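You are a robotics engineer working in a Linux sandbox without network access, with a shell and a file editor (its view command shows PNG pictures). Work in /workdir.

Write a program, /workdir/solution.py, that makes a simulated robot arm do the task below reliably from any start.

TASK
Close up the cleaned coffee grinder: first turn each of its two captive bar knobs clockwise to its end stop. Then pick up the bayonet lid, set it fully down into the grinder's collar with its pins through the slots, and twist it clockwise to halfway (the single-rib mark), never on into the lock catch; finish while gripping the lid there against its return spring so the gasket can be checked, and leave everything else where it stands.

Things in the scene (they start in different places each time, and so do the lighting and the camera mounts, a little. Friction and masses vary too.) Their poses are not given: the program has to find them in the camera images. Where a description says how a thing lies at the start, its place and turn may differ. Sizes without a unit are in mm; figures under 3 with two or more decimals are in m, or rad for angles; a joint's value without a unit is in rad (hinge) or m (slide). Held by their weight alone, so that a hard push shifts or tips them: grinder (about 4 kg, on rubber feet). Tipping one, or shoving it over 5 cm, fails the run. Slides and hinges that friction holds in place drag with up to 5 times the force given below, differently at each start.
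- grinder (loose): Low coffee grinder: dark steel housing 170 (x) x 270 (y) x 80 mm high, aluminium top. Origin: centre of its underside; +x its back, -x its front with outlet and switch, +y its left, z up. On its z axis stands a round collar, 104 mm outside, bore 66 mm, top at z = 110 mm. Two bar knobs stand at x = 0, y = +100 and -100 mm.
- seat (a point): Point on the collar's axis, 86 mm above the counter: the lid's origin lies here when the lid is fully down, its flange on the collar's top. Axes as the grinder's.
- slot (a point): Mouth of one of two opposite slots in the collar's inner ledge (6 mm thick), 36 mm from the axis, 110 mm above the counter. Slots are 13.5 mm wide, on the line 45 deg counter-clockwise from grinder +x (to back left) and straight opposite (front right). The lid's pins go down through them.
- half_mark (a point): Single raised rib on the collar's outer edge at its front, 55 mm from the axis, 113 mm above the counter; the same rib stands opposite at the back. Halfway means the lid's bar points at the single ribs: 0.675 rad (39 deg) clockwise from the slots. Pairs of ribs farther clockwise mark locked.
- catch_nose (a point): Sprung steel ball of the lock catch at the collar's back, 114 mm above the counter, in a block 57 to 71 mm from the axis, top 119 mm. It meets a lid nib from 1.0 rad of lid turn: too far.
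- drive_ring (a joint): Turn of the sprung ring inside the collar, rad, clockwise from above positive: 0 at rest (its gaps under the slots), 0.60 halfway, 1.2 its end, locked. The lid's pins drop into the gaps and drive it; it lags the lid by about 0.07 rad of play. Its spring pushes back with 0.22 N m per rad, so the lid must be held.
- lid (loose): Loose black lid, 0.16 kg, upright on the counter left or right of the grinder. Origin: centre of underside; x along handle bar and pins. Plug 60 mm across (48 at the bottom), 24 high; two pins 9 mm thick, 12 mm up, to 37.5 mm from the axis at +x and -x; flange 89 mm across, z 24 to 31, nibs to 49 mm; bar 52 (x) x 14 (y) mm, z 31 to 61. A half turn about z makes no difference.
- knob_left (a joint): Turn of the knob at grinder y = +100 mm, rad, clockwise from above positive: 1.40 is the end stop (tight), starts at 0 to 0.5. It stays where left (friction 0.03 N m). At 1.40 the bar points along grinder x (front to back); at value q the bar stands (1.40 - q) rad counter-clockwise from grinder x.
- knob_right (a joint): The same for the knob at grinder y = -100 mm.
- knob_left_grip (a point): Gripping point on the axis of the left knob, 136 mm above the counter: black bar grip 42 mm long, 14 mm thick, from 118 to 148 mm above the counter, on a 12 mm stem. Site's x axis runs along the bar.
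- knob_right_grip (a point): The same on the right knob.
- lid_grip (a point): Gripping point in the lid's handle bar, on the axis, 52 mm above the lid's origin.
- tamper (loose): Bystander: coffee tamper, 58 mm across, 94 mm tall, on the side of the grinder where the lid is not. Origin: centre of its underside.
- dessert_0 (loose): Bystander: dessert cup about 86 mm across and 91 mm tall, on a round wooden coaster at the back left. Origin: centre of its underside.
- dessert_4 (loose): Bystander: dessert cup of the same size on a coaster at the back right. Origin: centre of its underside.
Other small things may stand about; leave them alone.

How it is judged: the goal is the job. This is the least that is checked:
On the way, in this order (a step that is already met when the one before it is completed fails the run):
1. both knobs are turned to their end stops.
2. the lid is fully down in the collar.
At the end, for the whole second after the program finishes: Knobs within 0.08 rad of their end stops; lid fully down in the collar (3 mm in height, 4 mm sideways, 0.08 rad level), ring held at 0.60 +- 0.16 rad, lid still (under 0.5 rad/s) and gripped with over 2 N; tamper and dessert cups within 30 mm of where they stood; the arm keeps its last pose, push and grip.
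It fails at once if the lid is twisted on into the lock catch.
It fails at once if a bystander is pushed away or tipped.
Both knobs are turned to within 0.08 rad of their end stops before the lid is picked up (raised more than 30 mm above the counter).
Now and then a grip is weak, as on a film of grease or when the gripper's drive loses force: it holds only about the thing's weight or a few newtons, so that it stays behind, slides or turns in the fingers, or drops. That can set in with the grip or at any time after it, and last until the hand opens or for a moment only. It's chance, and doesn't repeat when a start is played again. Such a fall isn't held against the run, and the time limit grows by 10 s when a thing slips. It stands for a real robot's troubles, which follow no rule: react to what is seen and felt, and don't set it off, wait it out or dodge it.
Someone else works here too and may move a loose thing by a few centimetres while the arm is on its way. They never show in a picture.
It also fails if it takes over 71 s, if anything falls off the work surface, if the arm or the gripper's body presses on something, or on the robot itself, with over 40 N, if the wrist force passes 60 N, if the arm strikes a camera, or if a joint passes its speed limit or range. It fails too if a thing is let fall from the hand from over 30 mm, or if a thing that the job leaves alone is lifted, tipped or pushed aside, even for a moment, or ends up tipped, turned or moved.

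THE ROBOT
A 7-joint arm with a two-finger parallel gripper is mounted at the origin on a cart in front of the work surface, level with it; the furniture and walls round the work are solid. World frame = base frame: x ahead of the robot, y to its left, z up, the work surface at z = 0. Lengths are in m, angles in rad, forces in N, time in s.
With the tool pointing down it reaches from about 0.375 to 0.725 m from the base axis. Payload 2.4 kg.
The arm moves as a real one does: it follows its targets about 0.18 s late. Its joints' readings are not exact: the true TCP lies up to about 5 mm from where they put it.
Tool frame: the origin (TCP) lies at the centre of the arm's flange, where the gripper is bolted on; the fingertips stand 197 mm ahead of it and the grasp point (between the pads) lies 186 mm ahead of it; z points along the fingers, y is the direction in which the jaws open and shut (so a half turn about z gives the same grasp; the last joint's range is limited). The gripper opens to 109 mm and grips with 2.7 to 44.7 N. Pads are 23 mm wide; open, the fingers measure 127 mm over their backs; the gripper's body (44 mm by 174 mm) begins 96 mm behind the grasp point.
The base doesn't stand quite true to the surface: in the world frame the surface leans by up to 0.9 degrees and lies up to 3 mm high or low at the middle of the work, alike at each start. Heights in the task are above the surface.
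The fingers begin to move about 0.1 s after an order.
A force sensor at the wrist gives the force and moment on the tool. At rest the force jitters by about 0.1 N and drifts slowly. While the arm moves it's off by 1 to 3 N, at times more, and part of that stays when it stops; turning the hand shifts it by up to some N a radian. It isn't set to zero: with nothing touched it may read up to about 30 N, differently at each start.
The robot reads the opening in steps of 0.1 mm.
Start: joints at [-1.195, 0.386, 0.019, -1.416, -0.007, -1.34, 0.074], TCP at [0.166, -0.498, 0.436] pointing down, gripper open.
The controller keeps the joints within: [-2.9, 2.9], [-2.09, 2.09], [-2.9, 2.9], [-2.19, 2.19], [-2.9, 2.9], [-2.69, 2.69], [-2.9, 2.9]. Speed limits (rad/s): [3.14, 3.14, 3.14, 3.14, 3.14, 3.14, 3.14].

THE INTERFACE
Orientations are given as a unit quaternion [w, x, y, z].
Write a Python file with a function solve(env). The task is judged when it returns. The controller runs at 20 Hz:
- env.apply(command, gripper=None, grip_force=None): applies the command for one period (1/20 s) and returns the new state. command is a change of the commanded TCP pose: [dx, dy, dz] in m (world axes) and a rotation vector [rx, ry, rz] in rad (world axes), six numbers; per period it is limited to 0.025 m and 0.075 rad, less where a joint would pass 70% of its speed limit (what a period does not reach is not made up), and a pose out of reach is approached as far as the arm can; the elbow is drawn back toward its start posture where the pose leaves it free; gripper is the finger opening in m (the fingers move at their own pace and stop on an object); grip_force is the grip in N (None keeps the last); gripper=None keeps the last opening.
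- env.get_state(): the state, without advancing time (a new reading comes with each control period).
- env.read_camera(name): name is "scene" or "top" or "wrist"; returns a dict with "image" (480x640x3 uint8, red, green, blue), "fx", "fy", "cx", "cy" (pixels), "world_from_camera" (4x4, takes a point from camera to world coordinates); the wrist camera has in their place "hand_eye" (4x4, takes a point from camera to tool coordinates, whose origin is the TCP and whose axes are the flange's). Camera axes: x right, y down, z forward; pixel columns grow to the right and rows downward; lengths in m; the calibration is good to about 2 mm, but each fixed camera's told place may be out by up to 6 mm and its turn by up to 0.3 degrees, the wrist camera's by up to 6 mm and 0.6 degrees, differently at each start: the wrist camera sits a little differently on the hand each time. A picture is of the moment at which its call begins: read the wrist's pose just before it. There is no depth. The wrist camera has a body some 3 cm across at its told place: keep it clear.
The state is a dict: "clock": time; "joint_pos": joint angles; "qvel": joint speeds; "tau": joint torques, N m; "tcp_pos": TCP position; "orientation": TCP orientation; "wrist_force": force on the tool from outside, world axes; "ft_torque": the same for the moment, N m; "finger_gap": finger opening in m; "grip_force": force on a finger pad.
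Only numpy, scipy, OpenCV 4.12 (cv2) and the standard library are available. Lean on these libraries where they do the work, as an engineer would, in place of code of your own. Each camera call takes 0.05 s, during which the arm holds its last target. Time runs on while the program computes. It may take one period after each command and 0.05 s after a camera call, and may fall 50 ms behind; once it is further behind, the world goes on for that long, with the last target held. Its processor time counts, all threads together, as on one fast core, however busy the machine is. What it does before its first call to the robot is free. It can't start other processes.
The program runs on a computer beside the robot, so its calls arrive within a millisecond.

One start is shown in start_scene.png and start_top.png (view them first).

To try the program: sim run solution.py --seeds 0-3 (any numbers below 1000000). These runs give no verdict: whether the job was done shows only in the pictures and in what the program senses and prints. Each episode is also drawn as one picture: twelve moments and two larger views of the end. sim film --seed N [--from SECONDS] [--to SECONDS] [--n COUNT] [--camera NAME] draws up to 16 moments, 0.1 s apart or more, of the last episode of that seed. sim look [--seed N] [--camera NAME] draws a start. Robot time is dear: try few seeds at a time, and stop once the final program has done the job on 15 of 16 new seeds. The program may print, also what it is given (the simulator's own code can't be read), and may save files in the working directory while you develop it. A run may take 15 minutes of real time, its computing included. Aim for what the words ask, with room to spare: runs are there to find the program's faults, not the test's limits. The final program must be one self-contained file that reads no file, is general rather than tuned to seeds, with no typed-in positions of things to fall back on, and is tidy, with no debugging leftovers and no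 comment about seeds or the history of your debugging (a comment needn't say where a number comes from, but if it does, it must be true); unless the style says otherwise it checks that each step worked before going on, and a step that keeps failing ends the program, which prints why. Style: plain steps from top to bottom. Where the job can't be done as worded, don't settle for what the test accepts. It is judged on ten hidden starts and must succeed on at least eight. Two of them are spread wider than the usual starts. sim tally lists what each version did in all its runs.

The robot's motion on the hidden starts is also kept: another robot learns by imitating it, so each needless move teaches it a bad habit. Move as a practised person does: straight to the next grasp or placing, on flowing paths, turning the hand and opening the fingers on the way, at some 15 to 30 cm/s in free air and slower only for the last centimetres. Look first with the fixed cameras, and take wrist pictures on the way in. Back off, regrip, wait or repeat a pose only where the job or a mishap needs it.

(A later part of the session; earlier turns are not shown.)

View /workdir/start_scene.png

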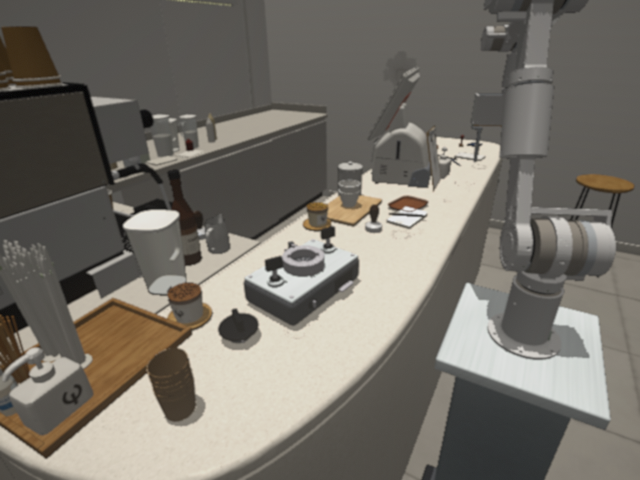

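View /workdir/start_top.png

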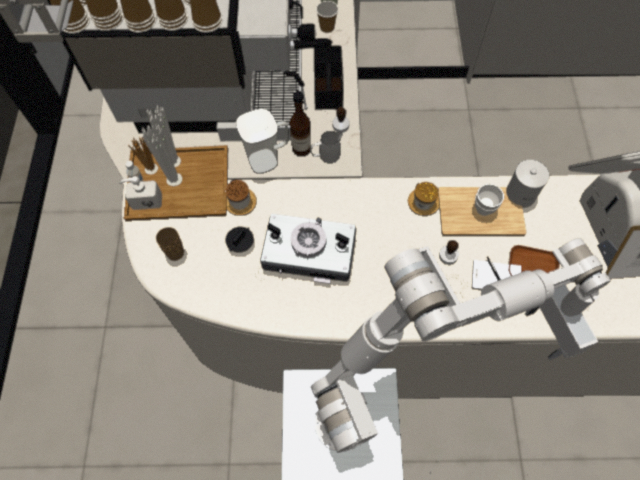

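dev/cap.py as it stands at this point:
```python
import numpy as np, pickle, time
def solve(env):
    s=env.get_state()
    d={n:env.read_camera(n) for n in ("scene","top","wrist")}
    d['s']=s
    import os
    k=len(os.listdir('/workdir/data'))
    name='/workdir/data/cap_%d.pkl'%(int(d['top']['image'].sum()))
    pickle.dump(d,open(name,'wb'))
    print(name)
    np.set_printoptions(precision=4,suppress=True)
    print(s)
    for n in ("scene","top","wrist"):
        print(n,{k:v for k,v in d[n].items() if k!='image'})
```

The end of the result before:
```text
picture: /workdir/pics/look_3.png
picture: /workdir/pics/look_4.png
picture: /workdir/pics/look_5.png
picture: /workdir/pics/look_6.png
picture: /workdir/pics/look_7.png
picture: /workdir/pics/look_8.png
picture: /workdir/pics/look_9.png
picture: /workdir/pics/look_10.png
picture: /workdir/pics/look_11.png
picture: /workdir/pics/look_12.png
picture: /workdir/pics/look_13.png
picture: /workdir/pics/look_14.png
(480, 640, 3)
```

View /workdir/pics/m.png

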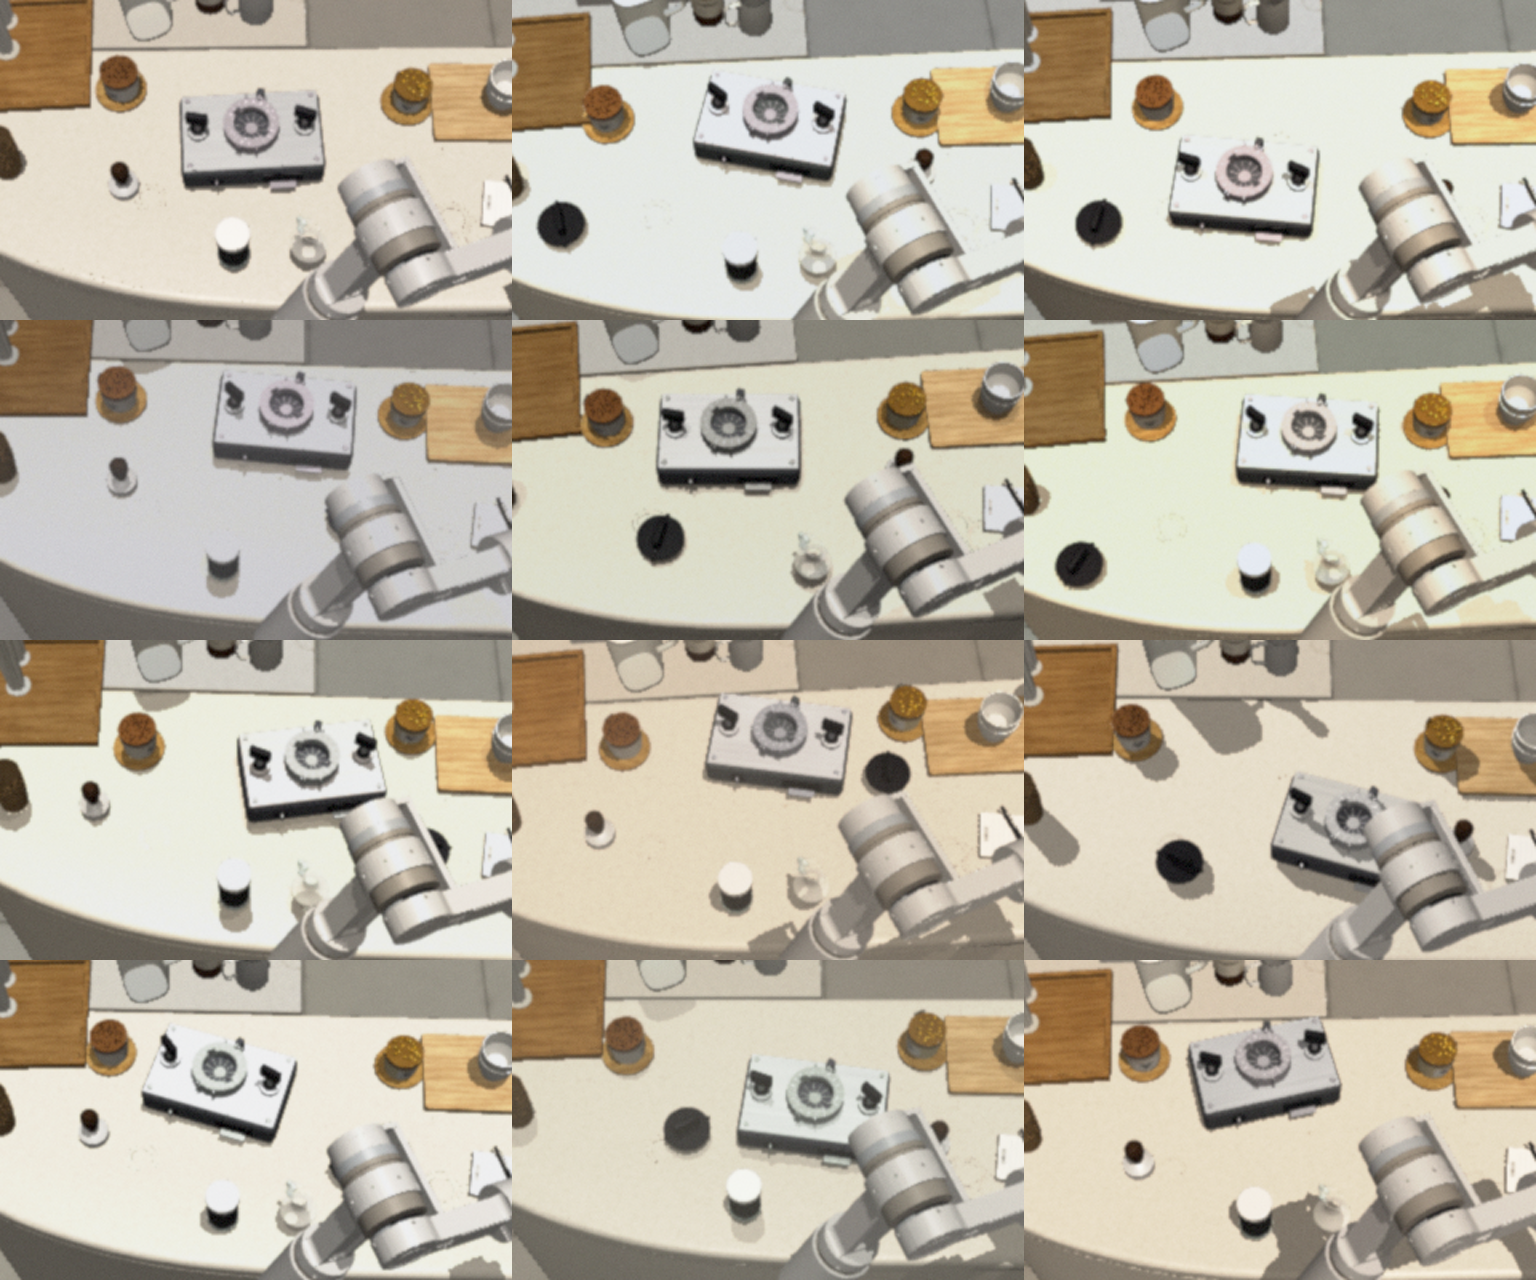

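```bash
cd /workdir; mv data/cap_128012692.pkl data/s0.pkl; mv data/cap_123612854.pkl data/s1.pkl
cat > dev/cap.py <<'E'
import pickle
def solve(env):
    s=env.get_state()
    d={n:env.read_camera(n) for n in ("scene","top","wrist")}
    d['s']=s
    pickle.dump(d,open('/workdir/data/last.pkl','wb'))
E
for s in 2 3 6 9 11 13 14; do sim run dev/cap.py --seeds $s | head -1; mv data/last.pkl data/s$s.pkl; done
python3 -c "
import cv2,numpy as np,pickle
D=[pickle.load(open(f'data/s{i}.pkl','rb')) for i in (0,1,2,3,6,9,11,13,14)]
c=[cv2.resize(d['scene']['image'][150:400,140:480,::-1],None,fx=1.6,fy=1.6,interpolation=cv2.INTER_CUBIC) for d in D]
cv2.imwrite('pics/m.png',np.vstack([np.hstack(c[i:i+3]) for i in range(0,9,3)]))
c=[d['wrist']['image'][240:,:,::-1] for d in D]
cv2.imwrite('pics/m2.png',np.vstack([np.hstack(c[i:i+3]) for i in range(0,9,3)]))
cv2.imwrite('pics/t0.png',cv2.resize(D[0]['top']['image'][150:350,170:490,::-1],None,fx=4,fy=4,interpolation=cv2.INTER_CUBIC))
"
```

View /workdir/pics/m.png

View /workdir/pics/m2.png

View /workdir/pics/t0.png

```text
seed 2: ran (1.45 s)
seed 3: ran (1.45 s)
seed 6: ran (1.45 s)
seed 9: ran (1.45 s)
seed 11: ran (1.45 s)
seed 13: ran (1.45 s)
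seed 14: ran (1.45 s)
```

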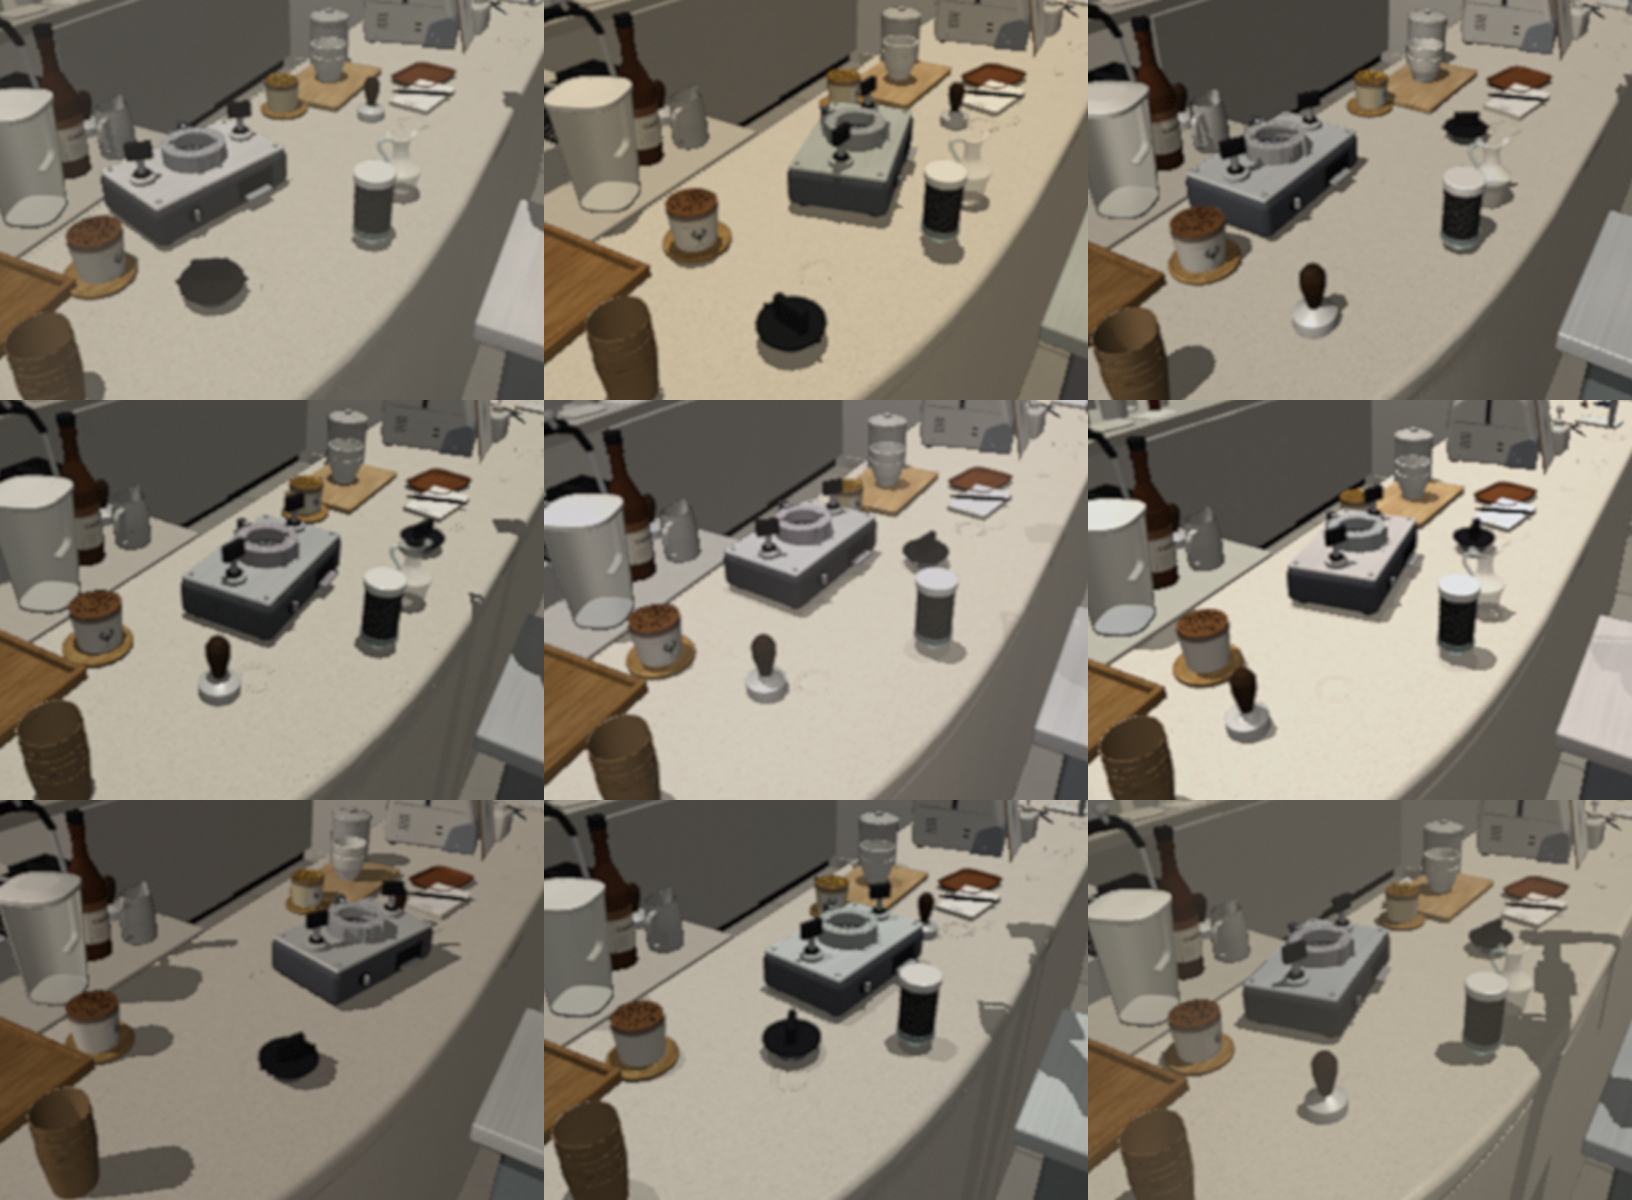

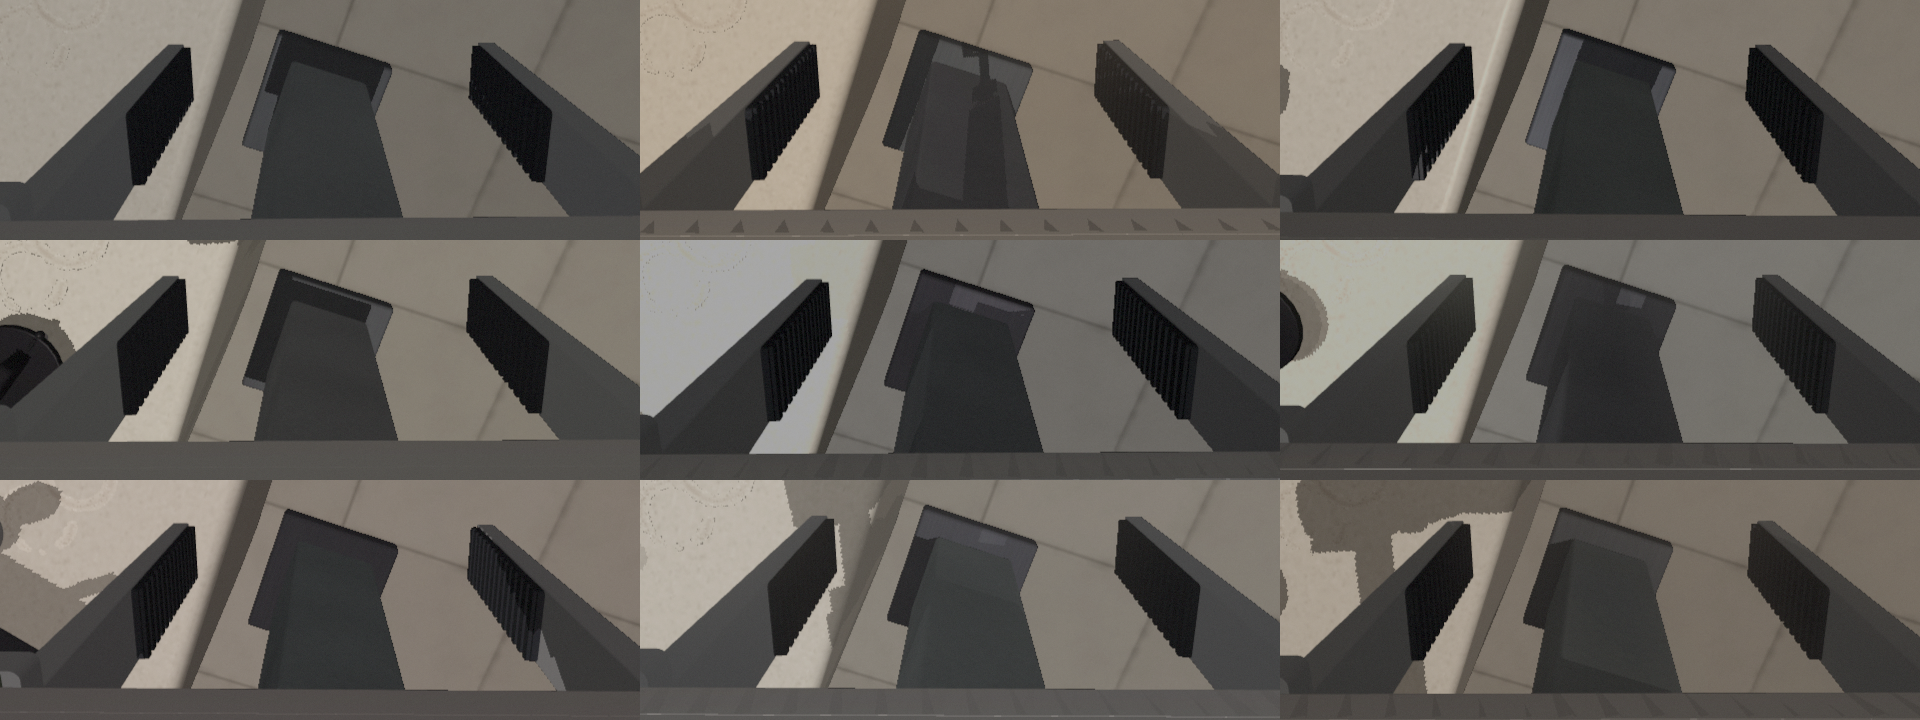

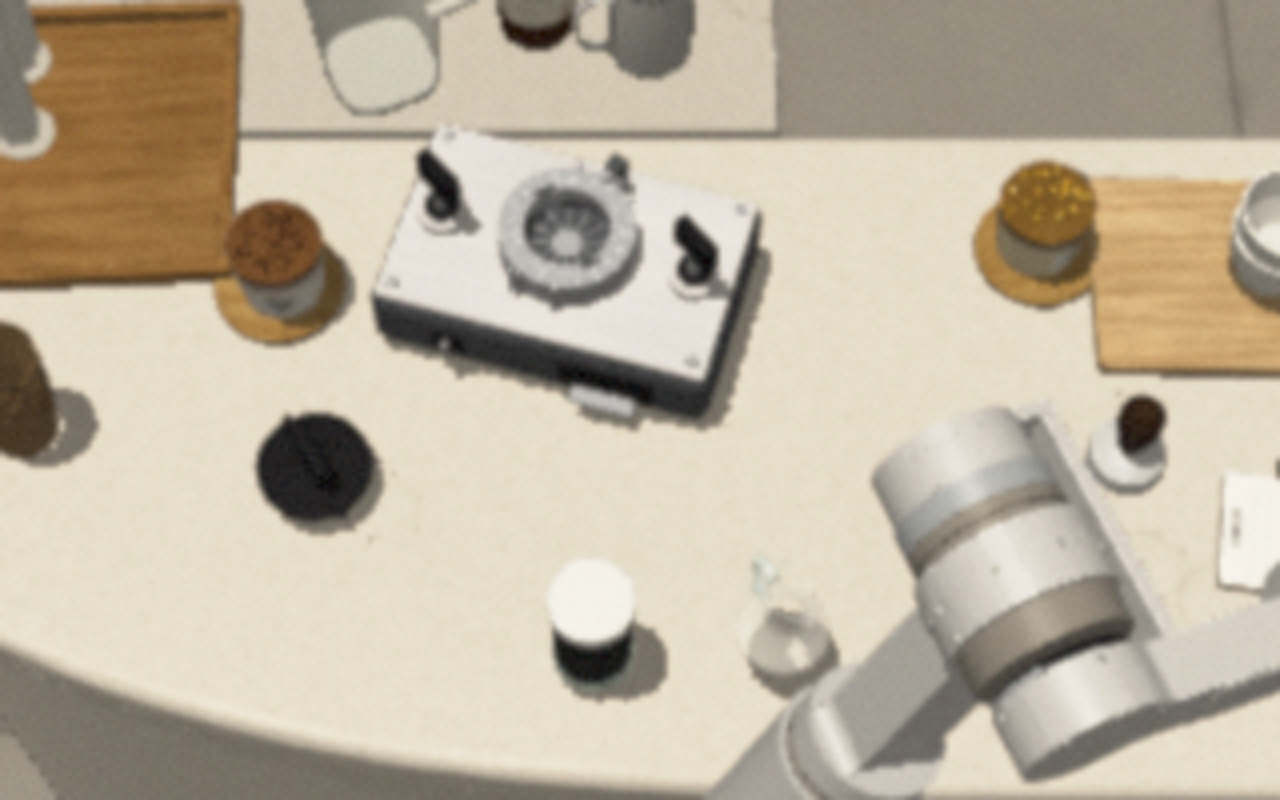

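```bash
cd /workdir; cat > dev/coarse.py <<'E'
import numpy as np, cv2, pickle, time
cv2.setNumThreads(1)
class View:
    def __init__(s,shot,T):
        s.rgb=shot['image']; s.T=T
        s.f=np.array([shot['fx'],shot['fy']]); s.c=np.array([shot['cx'],shot['cy']])
        s.log=np.log(cv2.cvtColor(s.rgb,cv2.COLOR_RGB2GRAY).astype(np.float32)+10)
    def project(s,P):
        q=(P-s.T[:3,3])@s.T[:3,:3]
        return q[...,:2]/q[...,2:]*s.f+s.c
    def sample(s,uv):
        m=uv.astype(np.float32).reshape(-1,uv.shape[-2],2)
        return cv2.remap(s.log,m,None,cv2.INTER_LINEAR,borderMode=cv2.BORDER_REPLICATE).reshape(uv.shape[:-1])
def rz(a):
    c,s=np.cos(a),np.sin(a); return np.array([[c,-s,0],[s,c,0],[0,0,1]])
def probes(cam):
    T=[]
    for n,half,along in (((-1,0),.085,.135),((0,1),.135,.085),((0,-1),.135,.085)):
        n=np.array([*n,0.]); t=np.array([-n[1],n[0],0])
        d=cam-n*half
        if d@n/np.linalg.norm(d)<0.2: continue
        for s in np.linspace(-along+.015,along-.015,7):
            p=n*half+t*s
            T.append([p+[0,0,.055],p-n*.015+[0,0,.08]])
            T.append([p+[0,0,.025],p+n*.03])
    for y in(-.1,.1):
        for a in ((-.05,0),(0,.03),(0,-.03),(-.04,.02)):
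            T.append([[0,y,.133],[a[0],y+a[1],.08]])
    return np.array(T)
def search(views,xs,ys,yaws):
    step=xs[1]-xs[0]; pad=int(.21/step)
    X=xs[0]+step*np.arange(-pad,len(xs)+pad);Y=ys[0]+step*np.arange(-pad,len(ys)+pad)
    G=np.stack(np.meshgrid(X,Y,[0.],indexing='ij'),-1)[:,:,0]
    L={}
    def at(i,p):
        if (i,p[2]) not in L: L[i,p[2]]=views[i].sample(views[i].project(G+[0,0,p[2]]))
        a,b=pad+round(p[0]/step),pad+round(p[1]/step)
        return L[i,p[2]][a:a+len(xs),b:b+len(ys)]
    S=np.zeros((len(yaws),len(xs),len(ys)),np.float32)
    for k,yaw in enumerate(yaws):
        n=0
        for i,v in enumerate(views):
            for d,b in probes((v.T[:3,3]-[xs.mean(),ys.mean(),0])@rz(yaw))@rz(yaw).T:
                S[k]+=np.clip(at(i,b)-at(i,d),-.6,.6);n+=1
        S[k]/=n
    k,i,j=np.unravel_index(S.argmax(),S.shape)
    M=S.max(0).copy();M[max(0,i-8):i+9,max(0,j-8):j+9]=0
    return np.array([xs[i],ys[j],yaws[k]]),S.max(),M.max()
if __name__=='__main__':
  out=[]
  for s in (0,1,2,3,6,9,11,13,14):
    d=pickle.load(open(f'data/s{s}.pkl','rb'))
    t=time.process_time()
    V=[View(d[n],np.array(d[n]['world_from_camera'])) for n in('top','scene')]
    g,sc,s2=search(V,np.arange(.35,.8,.006),np.arange(-.4,.4,.006),np.arange(-.7,.71,.07))
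    print(s,g.round(3),sc,s2,time.process_time()-t)
    row=[]
    for v in V:
        im=cv2.resize(v.rgb[:,:,::-1],None,fx=2,fy=2,interpolation=cv2.INTER_CUBIC)
        P=np.array([[-.085,-.135,.08],[.085,-.135,.08],[.085,.135,.08],[-.085,.135,.08]])@rz(g[2]).T+[g[0],g[1],0]
        u=v.project(P)*2
        cv2.polylines(im,[u.astype(int)],True,(0,0,255))
        c=u.mean(0).astype(int); row.append(im[c[1]-120:c[1]+120,c[0]-140:c[0]+140])
    out.append(np.hstack(row))
  cv2.imwrite('pics/m.png',np.vstack([np.hstack(out[i:i+3]) for i in range(0,9,3)]))
E
OPENBLAS_NUM_THREADS=1 python3 dev/coarse.py
```

View /workdir/pics/m.png

```text
0 [ 0.638  0.068 -0.28 ] 0.5721561 0.40083736 0.04787685800000002
1 [ 0.536 -0.028  0.28 ] 0.5825317 0.28999397 0.04649161800000001
2 [0.674 0.068 0.   ] 0.5503576 0.42070958 0.044295798000000025
3 [0.56  0.026 0.07 ] 0.5805929 0.37312806 0.04166320600000001
6 [ 0.638 -0.052 -0.07 ] 0.5960918 0.4130758 0.04547633700000003
9 [ 0.59  -0.076  0.21 ] 0.5860763 0.3796444 0.039679566
11 [ 0.446 -0.124 -0.35 ] 0.5122 0.35998562 0.03530226399999997
13 [ 0.518 -0.076 -0.14 ] 0.5776775 0.37645456 0.03716101400000005
14 [0.638 0.044 0.28 ] 0.5845506 0.32951793 0.04054674599999997
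```

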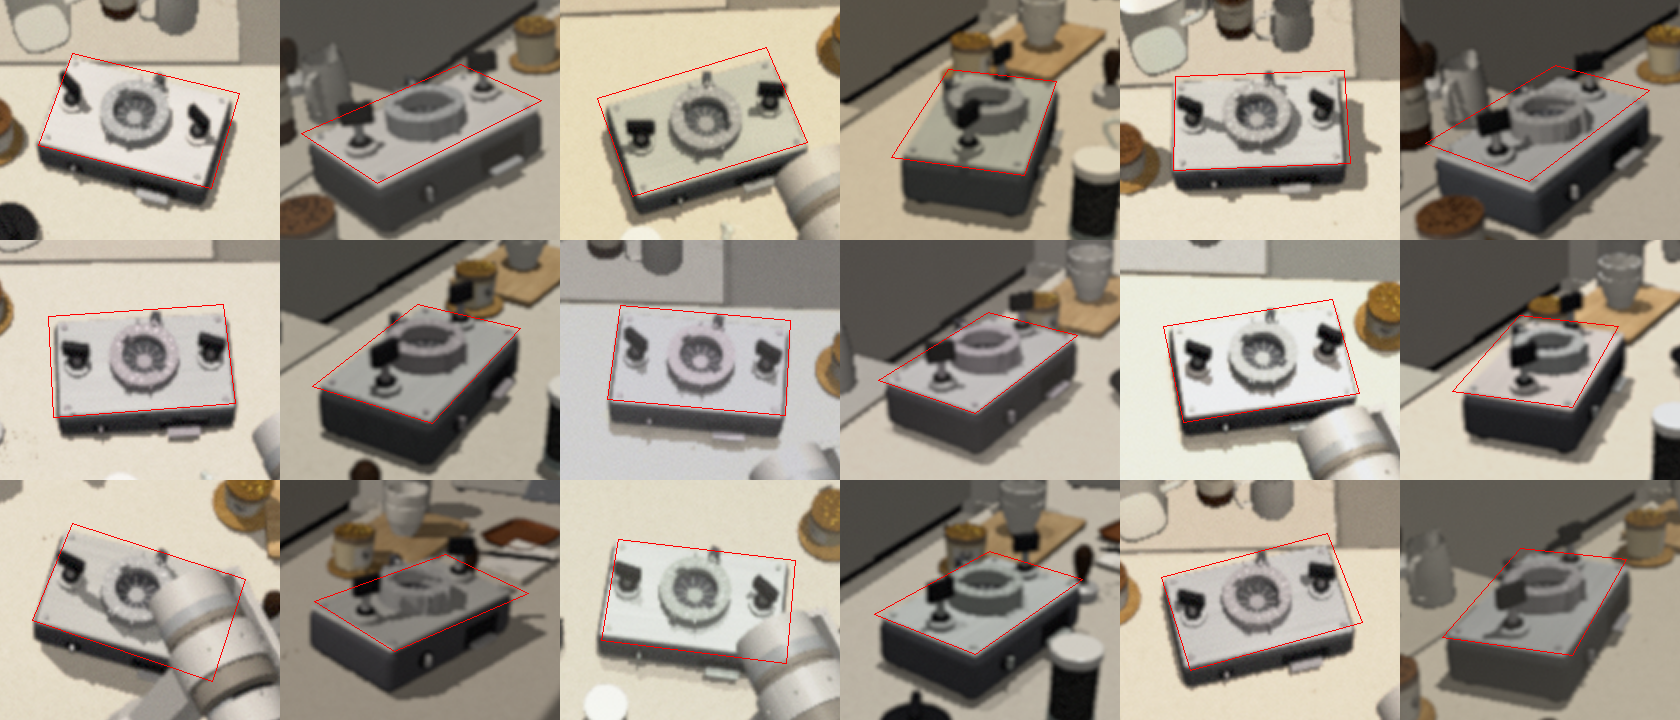

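```bash
cd /workdir; cat > dev/fly.py <<'E'
import numpy as np, pickle
from scipy.spatial.transform import Rotation as R
def solve(env):
    s=env.get_state(); log=[]; pics=[]
    cur=[np.array(s['tcp_pos']),R.from_quat(s['orientation'],scalar_first=True)]
    top=env.read_camera('top'); T=np.array(top['world_from_camera'])
    r=T[:3,:3]@[(249-top['cx'])/top['fx'],(266.7-top['cy'])/top['fy'],1]; lid=T[:3,3]+r*(0.03-T[2,3])/r[2]
    print(lid)
    def snap(tag):
        s=env.get_state(); pics.append((tag,s,env.read_camera('wrist')))
    def go(x,y,z,yaw,T,tag,grip=None,mid=False):
        p1=np.array([x,y,z+.186]); R1=R.from_euler('xz',[np.pi,yaw]); p0,R0=cur
        n=int(T*20); rv=(R1*R0.inv()).as_rotvec(); f=lambda u:u*u*(3-2*u)
        for i in range(n):
            d=f((i+1)/n)-f(i/n)
            s=env.apply(np.r_[(p1-p0)*d,rv*d],gripper=grip); log.append((p0+(p1-p0)*f((i+1)/n),s))
            if mid and i in(n//2,int(n*.8)): snap(tag+'_m')
        cur[:]=p1,R1
        for i in range(10): s=env.apply(np.zeros(6)); log.append((p1,s))
        snap(tag); print(tag,(s['tcp_pos']-p1).round(4),s['joint_pos'].round(2),s['wrist_force'].round(2),s['ft_torque'].round(3))
    g=np.array([.635,.068]); a=-.28; u=np.array([-np.sin(a),np.cos(a)])*.1
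    go(*(g-u),.24,a+1.1,3,'kr_hi',.06,True)
    go(*(g-u),.175,a+1.1,.8,'kr_lo')
    go(*(g-u),.175,a,1.3,'kr_lo0')
    go(*(g+u),.19,a+1.1,1.4,'kl',None,True)
    go(*g,.19,a+.785,1,'col',.014)
    go(*lid[:2],.19,.5,1.5,'lid_hi',.06)
    go(*lid[:2],.095,.5,1,'lid_lo')
    pickle.dump((log,pics),open('/workdir/data/fly.pkl','wb'))
E
sim run dev/fly.py --seeds 0; python3 -c "
import cv2,numpy as np,pickle
log,pics=pickle.load(open('data/fly.pkl','rb'))
print([p[0] for p in pics])
c=[p[2]['image'][:,:,::-1] for p in pics[1:] if p[0]!='kl']
cv2.imwrite('pics/m.png',np.vstack([np.hstack(c[i:i+3]) for i in range(0,9,3)]))
np.set_printoptions(precision=4,suppress=True,linewidth=200)
for p,s in log[0:100:2]: print(round(s['clock'],2),p,s['tcp_pos']-p,s['wrist_force'].round(1),s['ft_torque'].round(3),s['finger_gap'])
"
```

View /workdir/pics/m.png

```text
seed 0: ran (15.4 s)
  peaks (forces smoothed over 0.04 s; joint_speed as a share of its limit): {'wrist_N': 1.7, 'joint_speed': 0.36}
  printed:
    [0.4773853  0.26615479 0.03      ]
    kr_hi [-0.0019 -0.0027  0.0013] [-0.21  0.53  0.39 -1.22 -0.19 -1.43 -0.66] [ -4.41   0.28 -20.05] [-0.153  0.055  0.034]
    kr_lo [-0.0022 -0.0011  0.0005] [-0.13  0.57  0.24 -1.32 -0.14 -1.26 -0.7 ] [ -4.12   0.3  -19.75] [-0.149  0.046  0.041]
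    kr_lo0 [-0.0011 -0.0007  0.0007] [ 0.03  0.61 -0.03 -1.27  0.01 -1.26  0.28] [ -1.73   9.47 -19.6 ] [0.174 0.179 0.069]
    kl [-0.0019 -0.0016  0.0014] [ 0.18  0.74  0.25 -0.97 -0.17 -1.44 -0.43] [ -4.23   0.32 -19.88] [-0.145  0.054  0.036]
    col [-0.0017 -0.0002  0.0012] [ 0.11  0.65  0.1  -1.15 -0.06 -1.35 -0.3 ] [ -4.49   3.28 -19.86] [-0.077  0.125  0.027]
    lid_hi [-0.0015 -0.0019  0.0013] [ 0.53  0.45  0.07 -1.48 -0.03 -1.2   0.1 ] [ -4.37   3.3  -19.61] [-0.075  0.123  0.033]
    lid_lo [-0.0016 -0.0014  0.0013] [ 0.55  0.55  0.03 -1.61 -0.02 -0.97  0.1 ] [ -4.74   3.42 -19.69] [-0.073  0.127  0.038]
seed 0 drawn, picture: /workdir/pics/film_10_0.png
1 run
['kr_hi_m', 'kr_hi_m', 'kr_hi', 'kr_lo', 'kr_lo0', 'kl_m', 'kl_m', 'kl', 'col', 'lid_hi', 'lid_lo']
0.1 [ 0.1675 -0.4965  0.4347] [-0.0004 -0.0004  0.    ] [  6.   11.6 -19.5] [ 0.39  -0.023  0.112] 0.108875
0.2 [ 0.1703 -0.4935  0.4346] [-0.0032 -0.0033  0.0003] [  5.6  11.9 -19.8] [ 0.401 -0.012  0.103] 0.10575
0.3 [ 0.1758 -0.4876  0.4345] [-0.0087 -0.0087  0.001 ] [  5.7  11.4 -19.6] [ 0.372 -0.004  0.112] 0.093
0.4 [ 0.1837 -0.4792  0.4343] [-0.0148 -0.0137  0.0014] [  4.5  11.4 -19.1] [0.361 0.045 0.109] 0.0785
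0.5 [ 0.1939 -0.4684  0.4341] [-0.0175 -0.0172  0.0014] [  5.3  11.7 -19.4] [0.381 0.011 0.101] 0.0645
0.6 [ 0.2061 -0.4554  0.4339] [-0.0206 -0.0212  0.0016] [  4.2  11.4 -19.7] [0.36  0.023 0.106] 0.0605
0.7 [ 0.2202 -0.4404  0.4336] [-0.0234 -0.0247  0.0017] [  3.5  11.6 -19.6] [0.363 0.051 0.107] 0.060125
0.8 [ 0.2359 -0.4236  0.4333] [-0.0261 -0.0279  0.0018] [  3.4  12.  -20.3] [0.352 0.061 0.1  ] 0.06
0.9 [ 0.2531 -0.4053  0.433 ] [-0.0286 -0.0308  0.0019] [  2.7  11.  -20. ] [0.339 0.068 0.093] 0.06
1.0 [ 0.2716 -0.3856  0.4326] [-0.0309 -0.0334  0.002 ] [  3.   11.9 -20.6] [0.323 0.092 0.084] 0.06
1.1 [ 0.2912 -0.3648  0.4322] [-0.0329 -0.0356  0.0021] [  2.2  11.5 -20.1] [0.314 0.106 0.1  ] 0.06
1.2 [ 0.3116 -0.343   0.4318] [-0.0346 -0.0375  0.0021] [  2.4  12.5 -20.3] [0.288 0.122 0.094] 0.06
1.3 [ 0.3327 -0.3205  0.4314] [-0.0359 -0.039   0.0022] [ -0.9  10.8 -20.1] [0.258 0.145 0.091] 0.06
1.4 [ 0.3543 -0.2975  0.431 ] [-0.037  -0.0402  0.0022] [ -0.1  12.4 -20.4] [0.248 0.152 0.079] 0.06
1.5 [ 0.3762 -0.2742  0.4306] [-0.0377 -0.041   0.0022] [ -0.5  11.4 -19.8] [0.216 0.174 0.072] 0.06
1.6 [ 0.3982 -0.2508  0.4301] [-0.0381 -0.0413  0.0024] [ -1.4  10.9 -19.5] [0.181 0.157 0.063] 0.06
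1.75 [ 0.4201 -0.2274  0.4297] [-0.0309 -0.0309  0.0025] [ -2.3   9.5 -20.2] [0.121 0.181 0.062] 0.06
1.85 [ 0.4418 -0.2044  0.4293] [-0.0379 -0.0378  0.0027] [ -3.6   8.8 -20. ] [0.182 0.316 0.052] 0.06
1.95 [ 0.4629 -0.1819  0.4288] [-0.0396 -0.0405  0.0027] [ -1.6   7.5 -20.5] [0.088 0.188 0.049] 0.06
2.05 [ 0.4833 -0.1602  0.4284] [-0.0386 -0.0392  0.0028] [ -2.    7.  -19.5] [0.05  0.177 0.047] 0.06
2.15 [ 0.5029 -0.1394  0.4281] [-0.0369 -0.0366  0.0028] [ -4.9   7.  -20.4] [0.034 0.168 0.047] 0.06
2.25 [ 0.5214 -0.1197  0.4277] [-0.0351 -0.0341  0.0029] [ -3.6   5.3 -18.7] [0.    0.15  0.043] 0.06
2.35 [ 0.5386 -0.1013  0.4274] [-0.0336 -0.0329  0.0029] [ -4.3   4.1 -20.2] [-0.064  0.144  0.039] 0.06
2.45 [ 0.5543 -0.0846  0.427 ] [-0.0315 -0.0304  0.0028] [ -4.7   4.6 -20.2] [-0.065  0.127  0.04 ] 0.06
2.55 [ 0.5684 -0.0696  0.4268] [-0.0288 -0.0273  0.0028] [ -4.6   3.  -19.8] [-0.066  0.111  0.032] 0.06
2.7 [ 0.5806 -0.0566  0.4265] [-0.0209 -0.0179  0.0027] [ -4.6   3.4 -20.6] [-0.065  0.106  0.041] 0.06
2.8 [ 0.5908 -0.0458  0.4263] [-0.0209 -0.0197  0.0025] [ -3.7   1.7 -20.7] [-0.106  0.09   0.034] 0.06
2.9 [ 0.5987 -0.0373  0.4262] [-0.0185 -0.019   0.0023] [ -3.7   0.6 -19.4] [-0.126  0.071  0.029] 0.06
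3.0 [ 0.6042 -0.0315  0.4261] [-0.0147 -0.0148  0.0022] [ -4.8  -0.7 -19.4] [-0.142  0.057  0.037] 0.06
3.1 [ 0.607  -0.0285  0.426 ] [-0.0096 -0.0074  0.0019] [ -3.4   1.7 -19.4] [-0.143  0.06   0.038] 0.06
3.2 [ 0.6074 -0.0281  0.426 ] [-0.0048 -0.0014  0.0017] [ -4.1   0.6 -19.8] [-0.106  0.049  0.035] 0.06
3.3 [ 0.6074 -0.0281  0.426 ] [-0.0029 -0.0021  0.0014] [ -3.9  -0.5 -20.1] [-0.208  0.049  0.028] 0.06
3.4 [ 0.6074 -0.0281  0.426 ] [-0.0026 -0.0038  0.0013] [ -4.4   0.1 -19.6] [-0.146  0.052  0.033] 0.06
3.5 [ 0.6074 -0.0281  0.426 ] [-0.0023 -0.0044  0.0013] [ -4.3   0.5 -19.7] [-0.15   0.071  0.026] 0.06
3.6 [ 0.6074 -0.0281  0.426 ] [-0.002  -0.0035  0.0013] [ -4.6   0.5 -20.2] [-0.145  0.062  0.036] 0.06
3.75 [ 0.6074 -0.0281  0.4253] [-0.0017 -0.0006  0.002 ] [ -4.1   0.3 -20.2] [-0.157  0.059  0.038] 0.06
3.85 [ 0.6074 -0.0281  0.42  ] [-0.0014  0.0014  0.0068] [ -4.1   0.4 -19.6] [-0.139  0.063  0.03 ] 0.06
3.95 [ 0.6074 -0.0281  0.4109] [-0.0008  0.0001  0.0139] [ -4.1   0.9 -19.5] [-0.134  0.051  0.03 ] 0.06
4.05 [ 0.6074 -0.0281  0.3996] [-0.0009 -0.002   0.0186] [ -3.9   0.3 -19.5] [-0.148  0.049  0.034] 0.06
4.15 [ 0.6074 -0.0281  0.3874] [-0.0013 -0.0028  0.0208] [ -4.   -0.2 -19.8] [-0.15   0.051  0.027] 0.06
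4.25 [ 0.6074 -0.0281  0.3761] [-0.0013 -0.0024  0.0208] [ -3.9  -0.4 -19.2] [-0.151  0.045  0.026] 0.06
4.35 [ 0.6074 -0.0281  0.367 ] [-0.0014 -0.0015  0.0184] [ -4.1  -0.3 -20.5] [-0.161  0.057  0.034] 0.06
4.45 [ 0.6074 -0.0281  0.3617] [-0.0013  0.0001  0.0135] [ -3.8   0.7 -20.4] [-0.154  0.068  0.036] 0.06
4.55 [ 0.6074 -0.0281  0.361 ] [-0.0012  0.0015  0.0068] [ -3.5   1.2 -20.2] [-0.141  0.056  0.037] 0.06
4.65 [ 0.6074 -0.0281  0.361 ] [-0.0013  0.0005  0.0032] [ -4.    0.3 -20.1] [-0.165  0.069  0.036] 0.06
4.75 [ 0.6074 -0.0281  0.361 ] [-0.0014 -0.0004  0.002 ] [ -4.2  -0.1 -19.4] [-0.157  0.056  0.035] 0.06
4.85 [ 0.6074 -0.0281  0.361 ] [-0.0017 -0.0008  0.0013] [ -4.    0.  -19.9] [-0.151  0.053  0.032] 0.06
4.95 [ 0.6074 -0.0281  0.361 ] [-0.002  -0.0011  0.0008] [ -4.    0.6 -19.9] [-0.148  0.052  0.032] 0.06
5.1 [ 0.6074 -0.0281  0.361 ] [-0.0022 -0.0012  0.0004] [ -4.4   0.3 -20. ] [-0.148  0.043  0.032] 0.06
5.2 [ 0.6074 -0.0281  0.361 ] [-0.002  -0.0013  0.0007] [ -4.4  -0.  -20.1] [-0.154  0.054  0.036] 0.06
```

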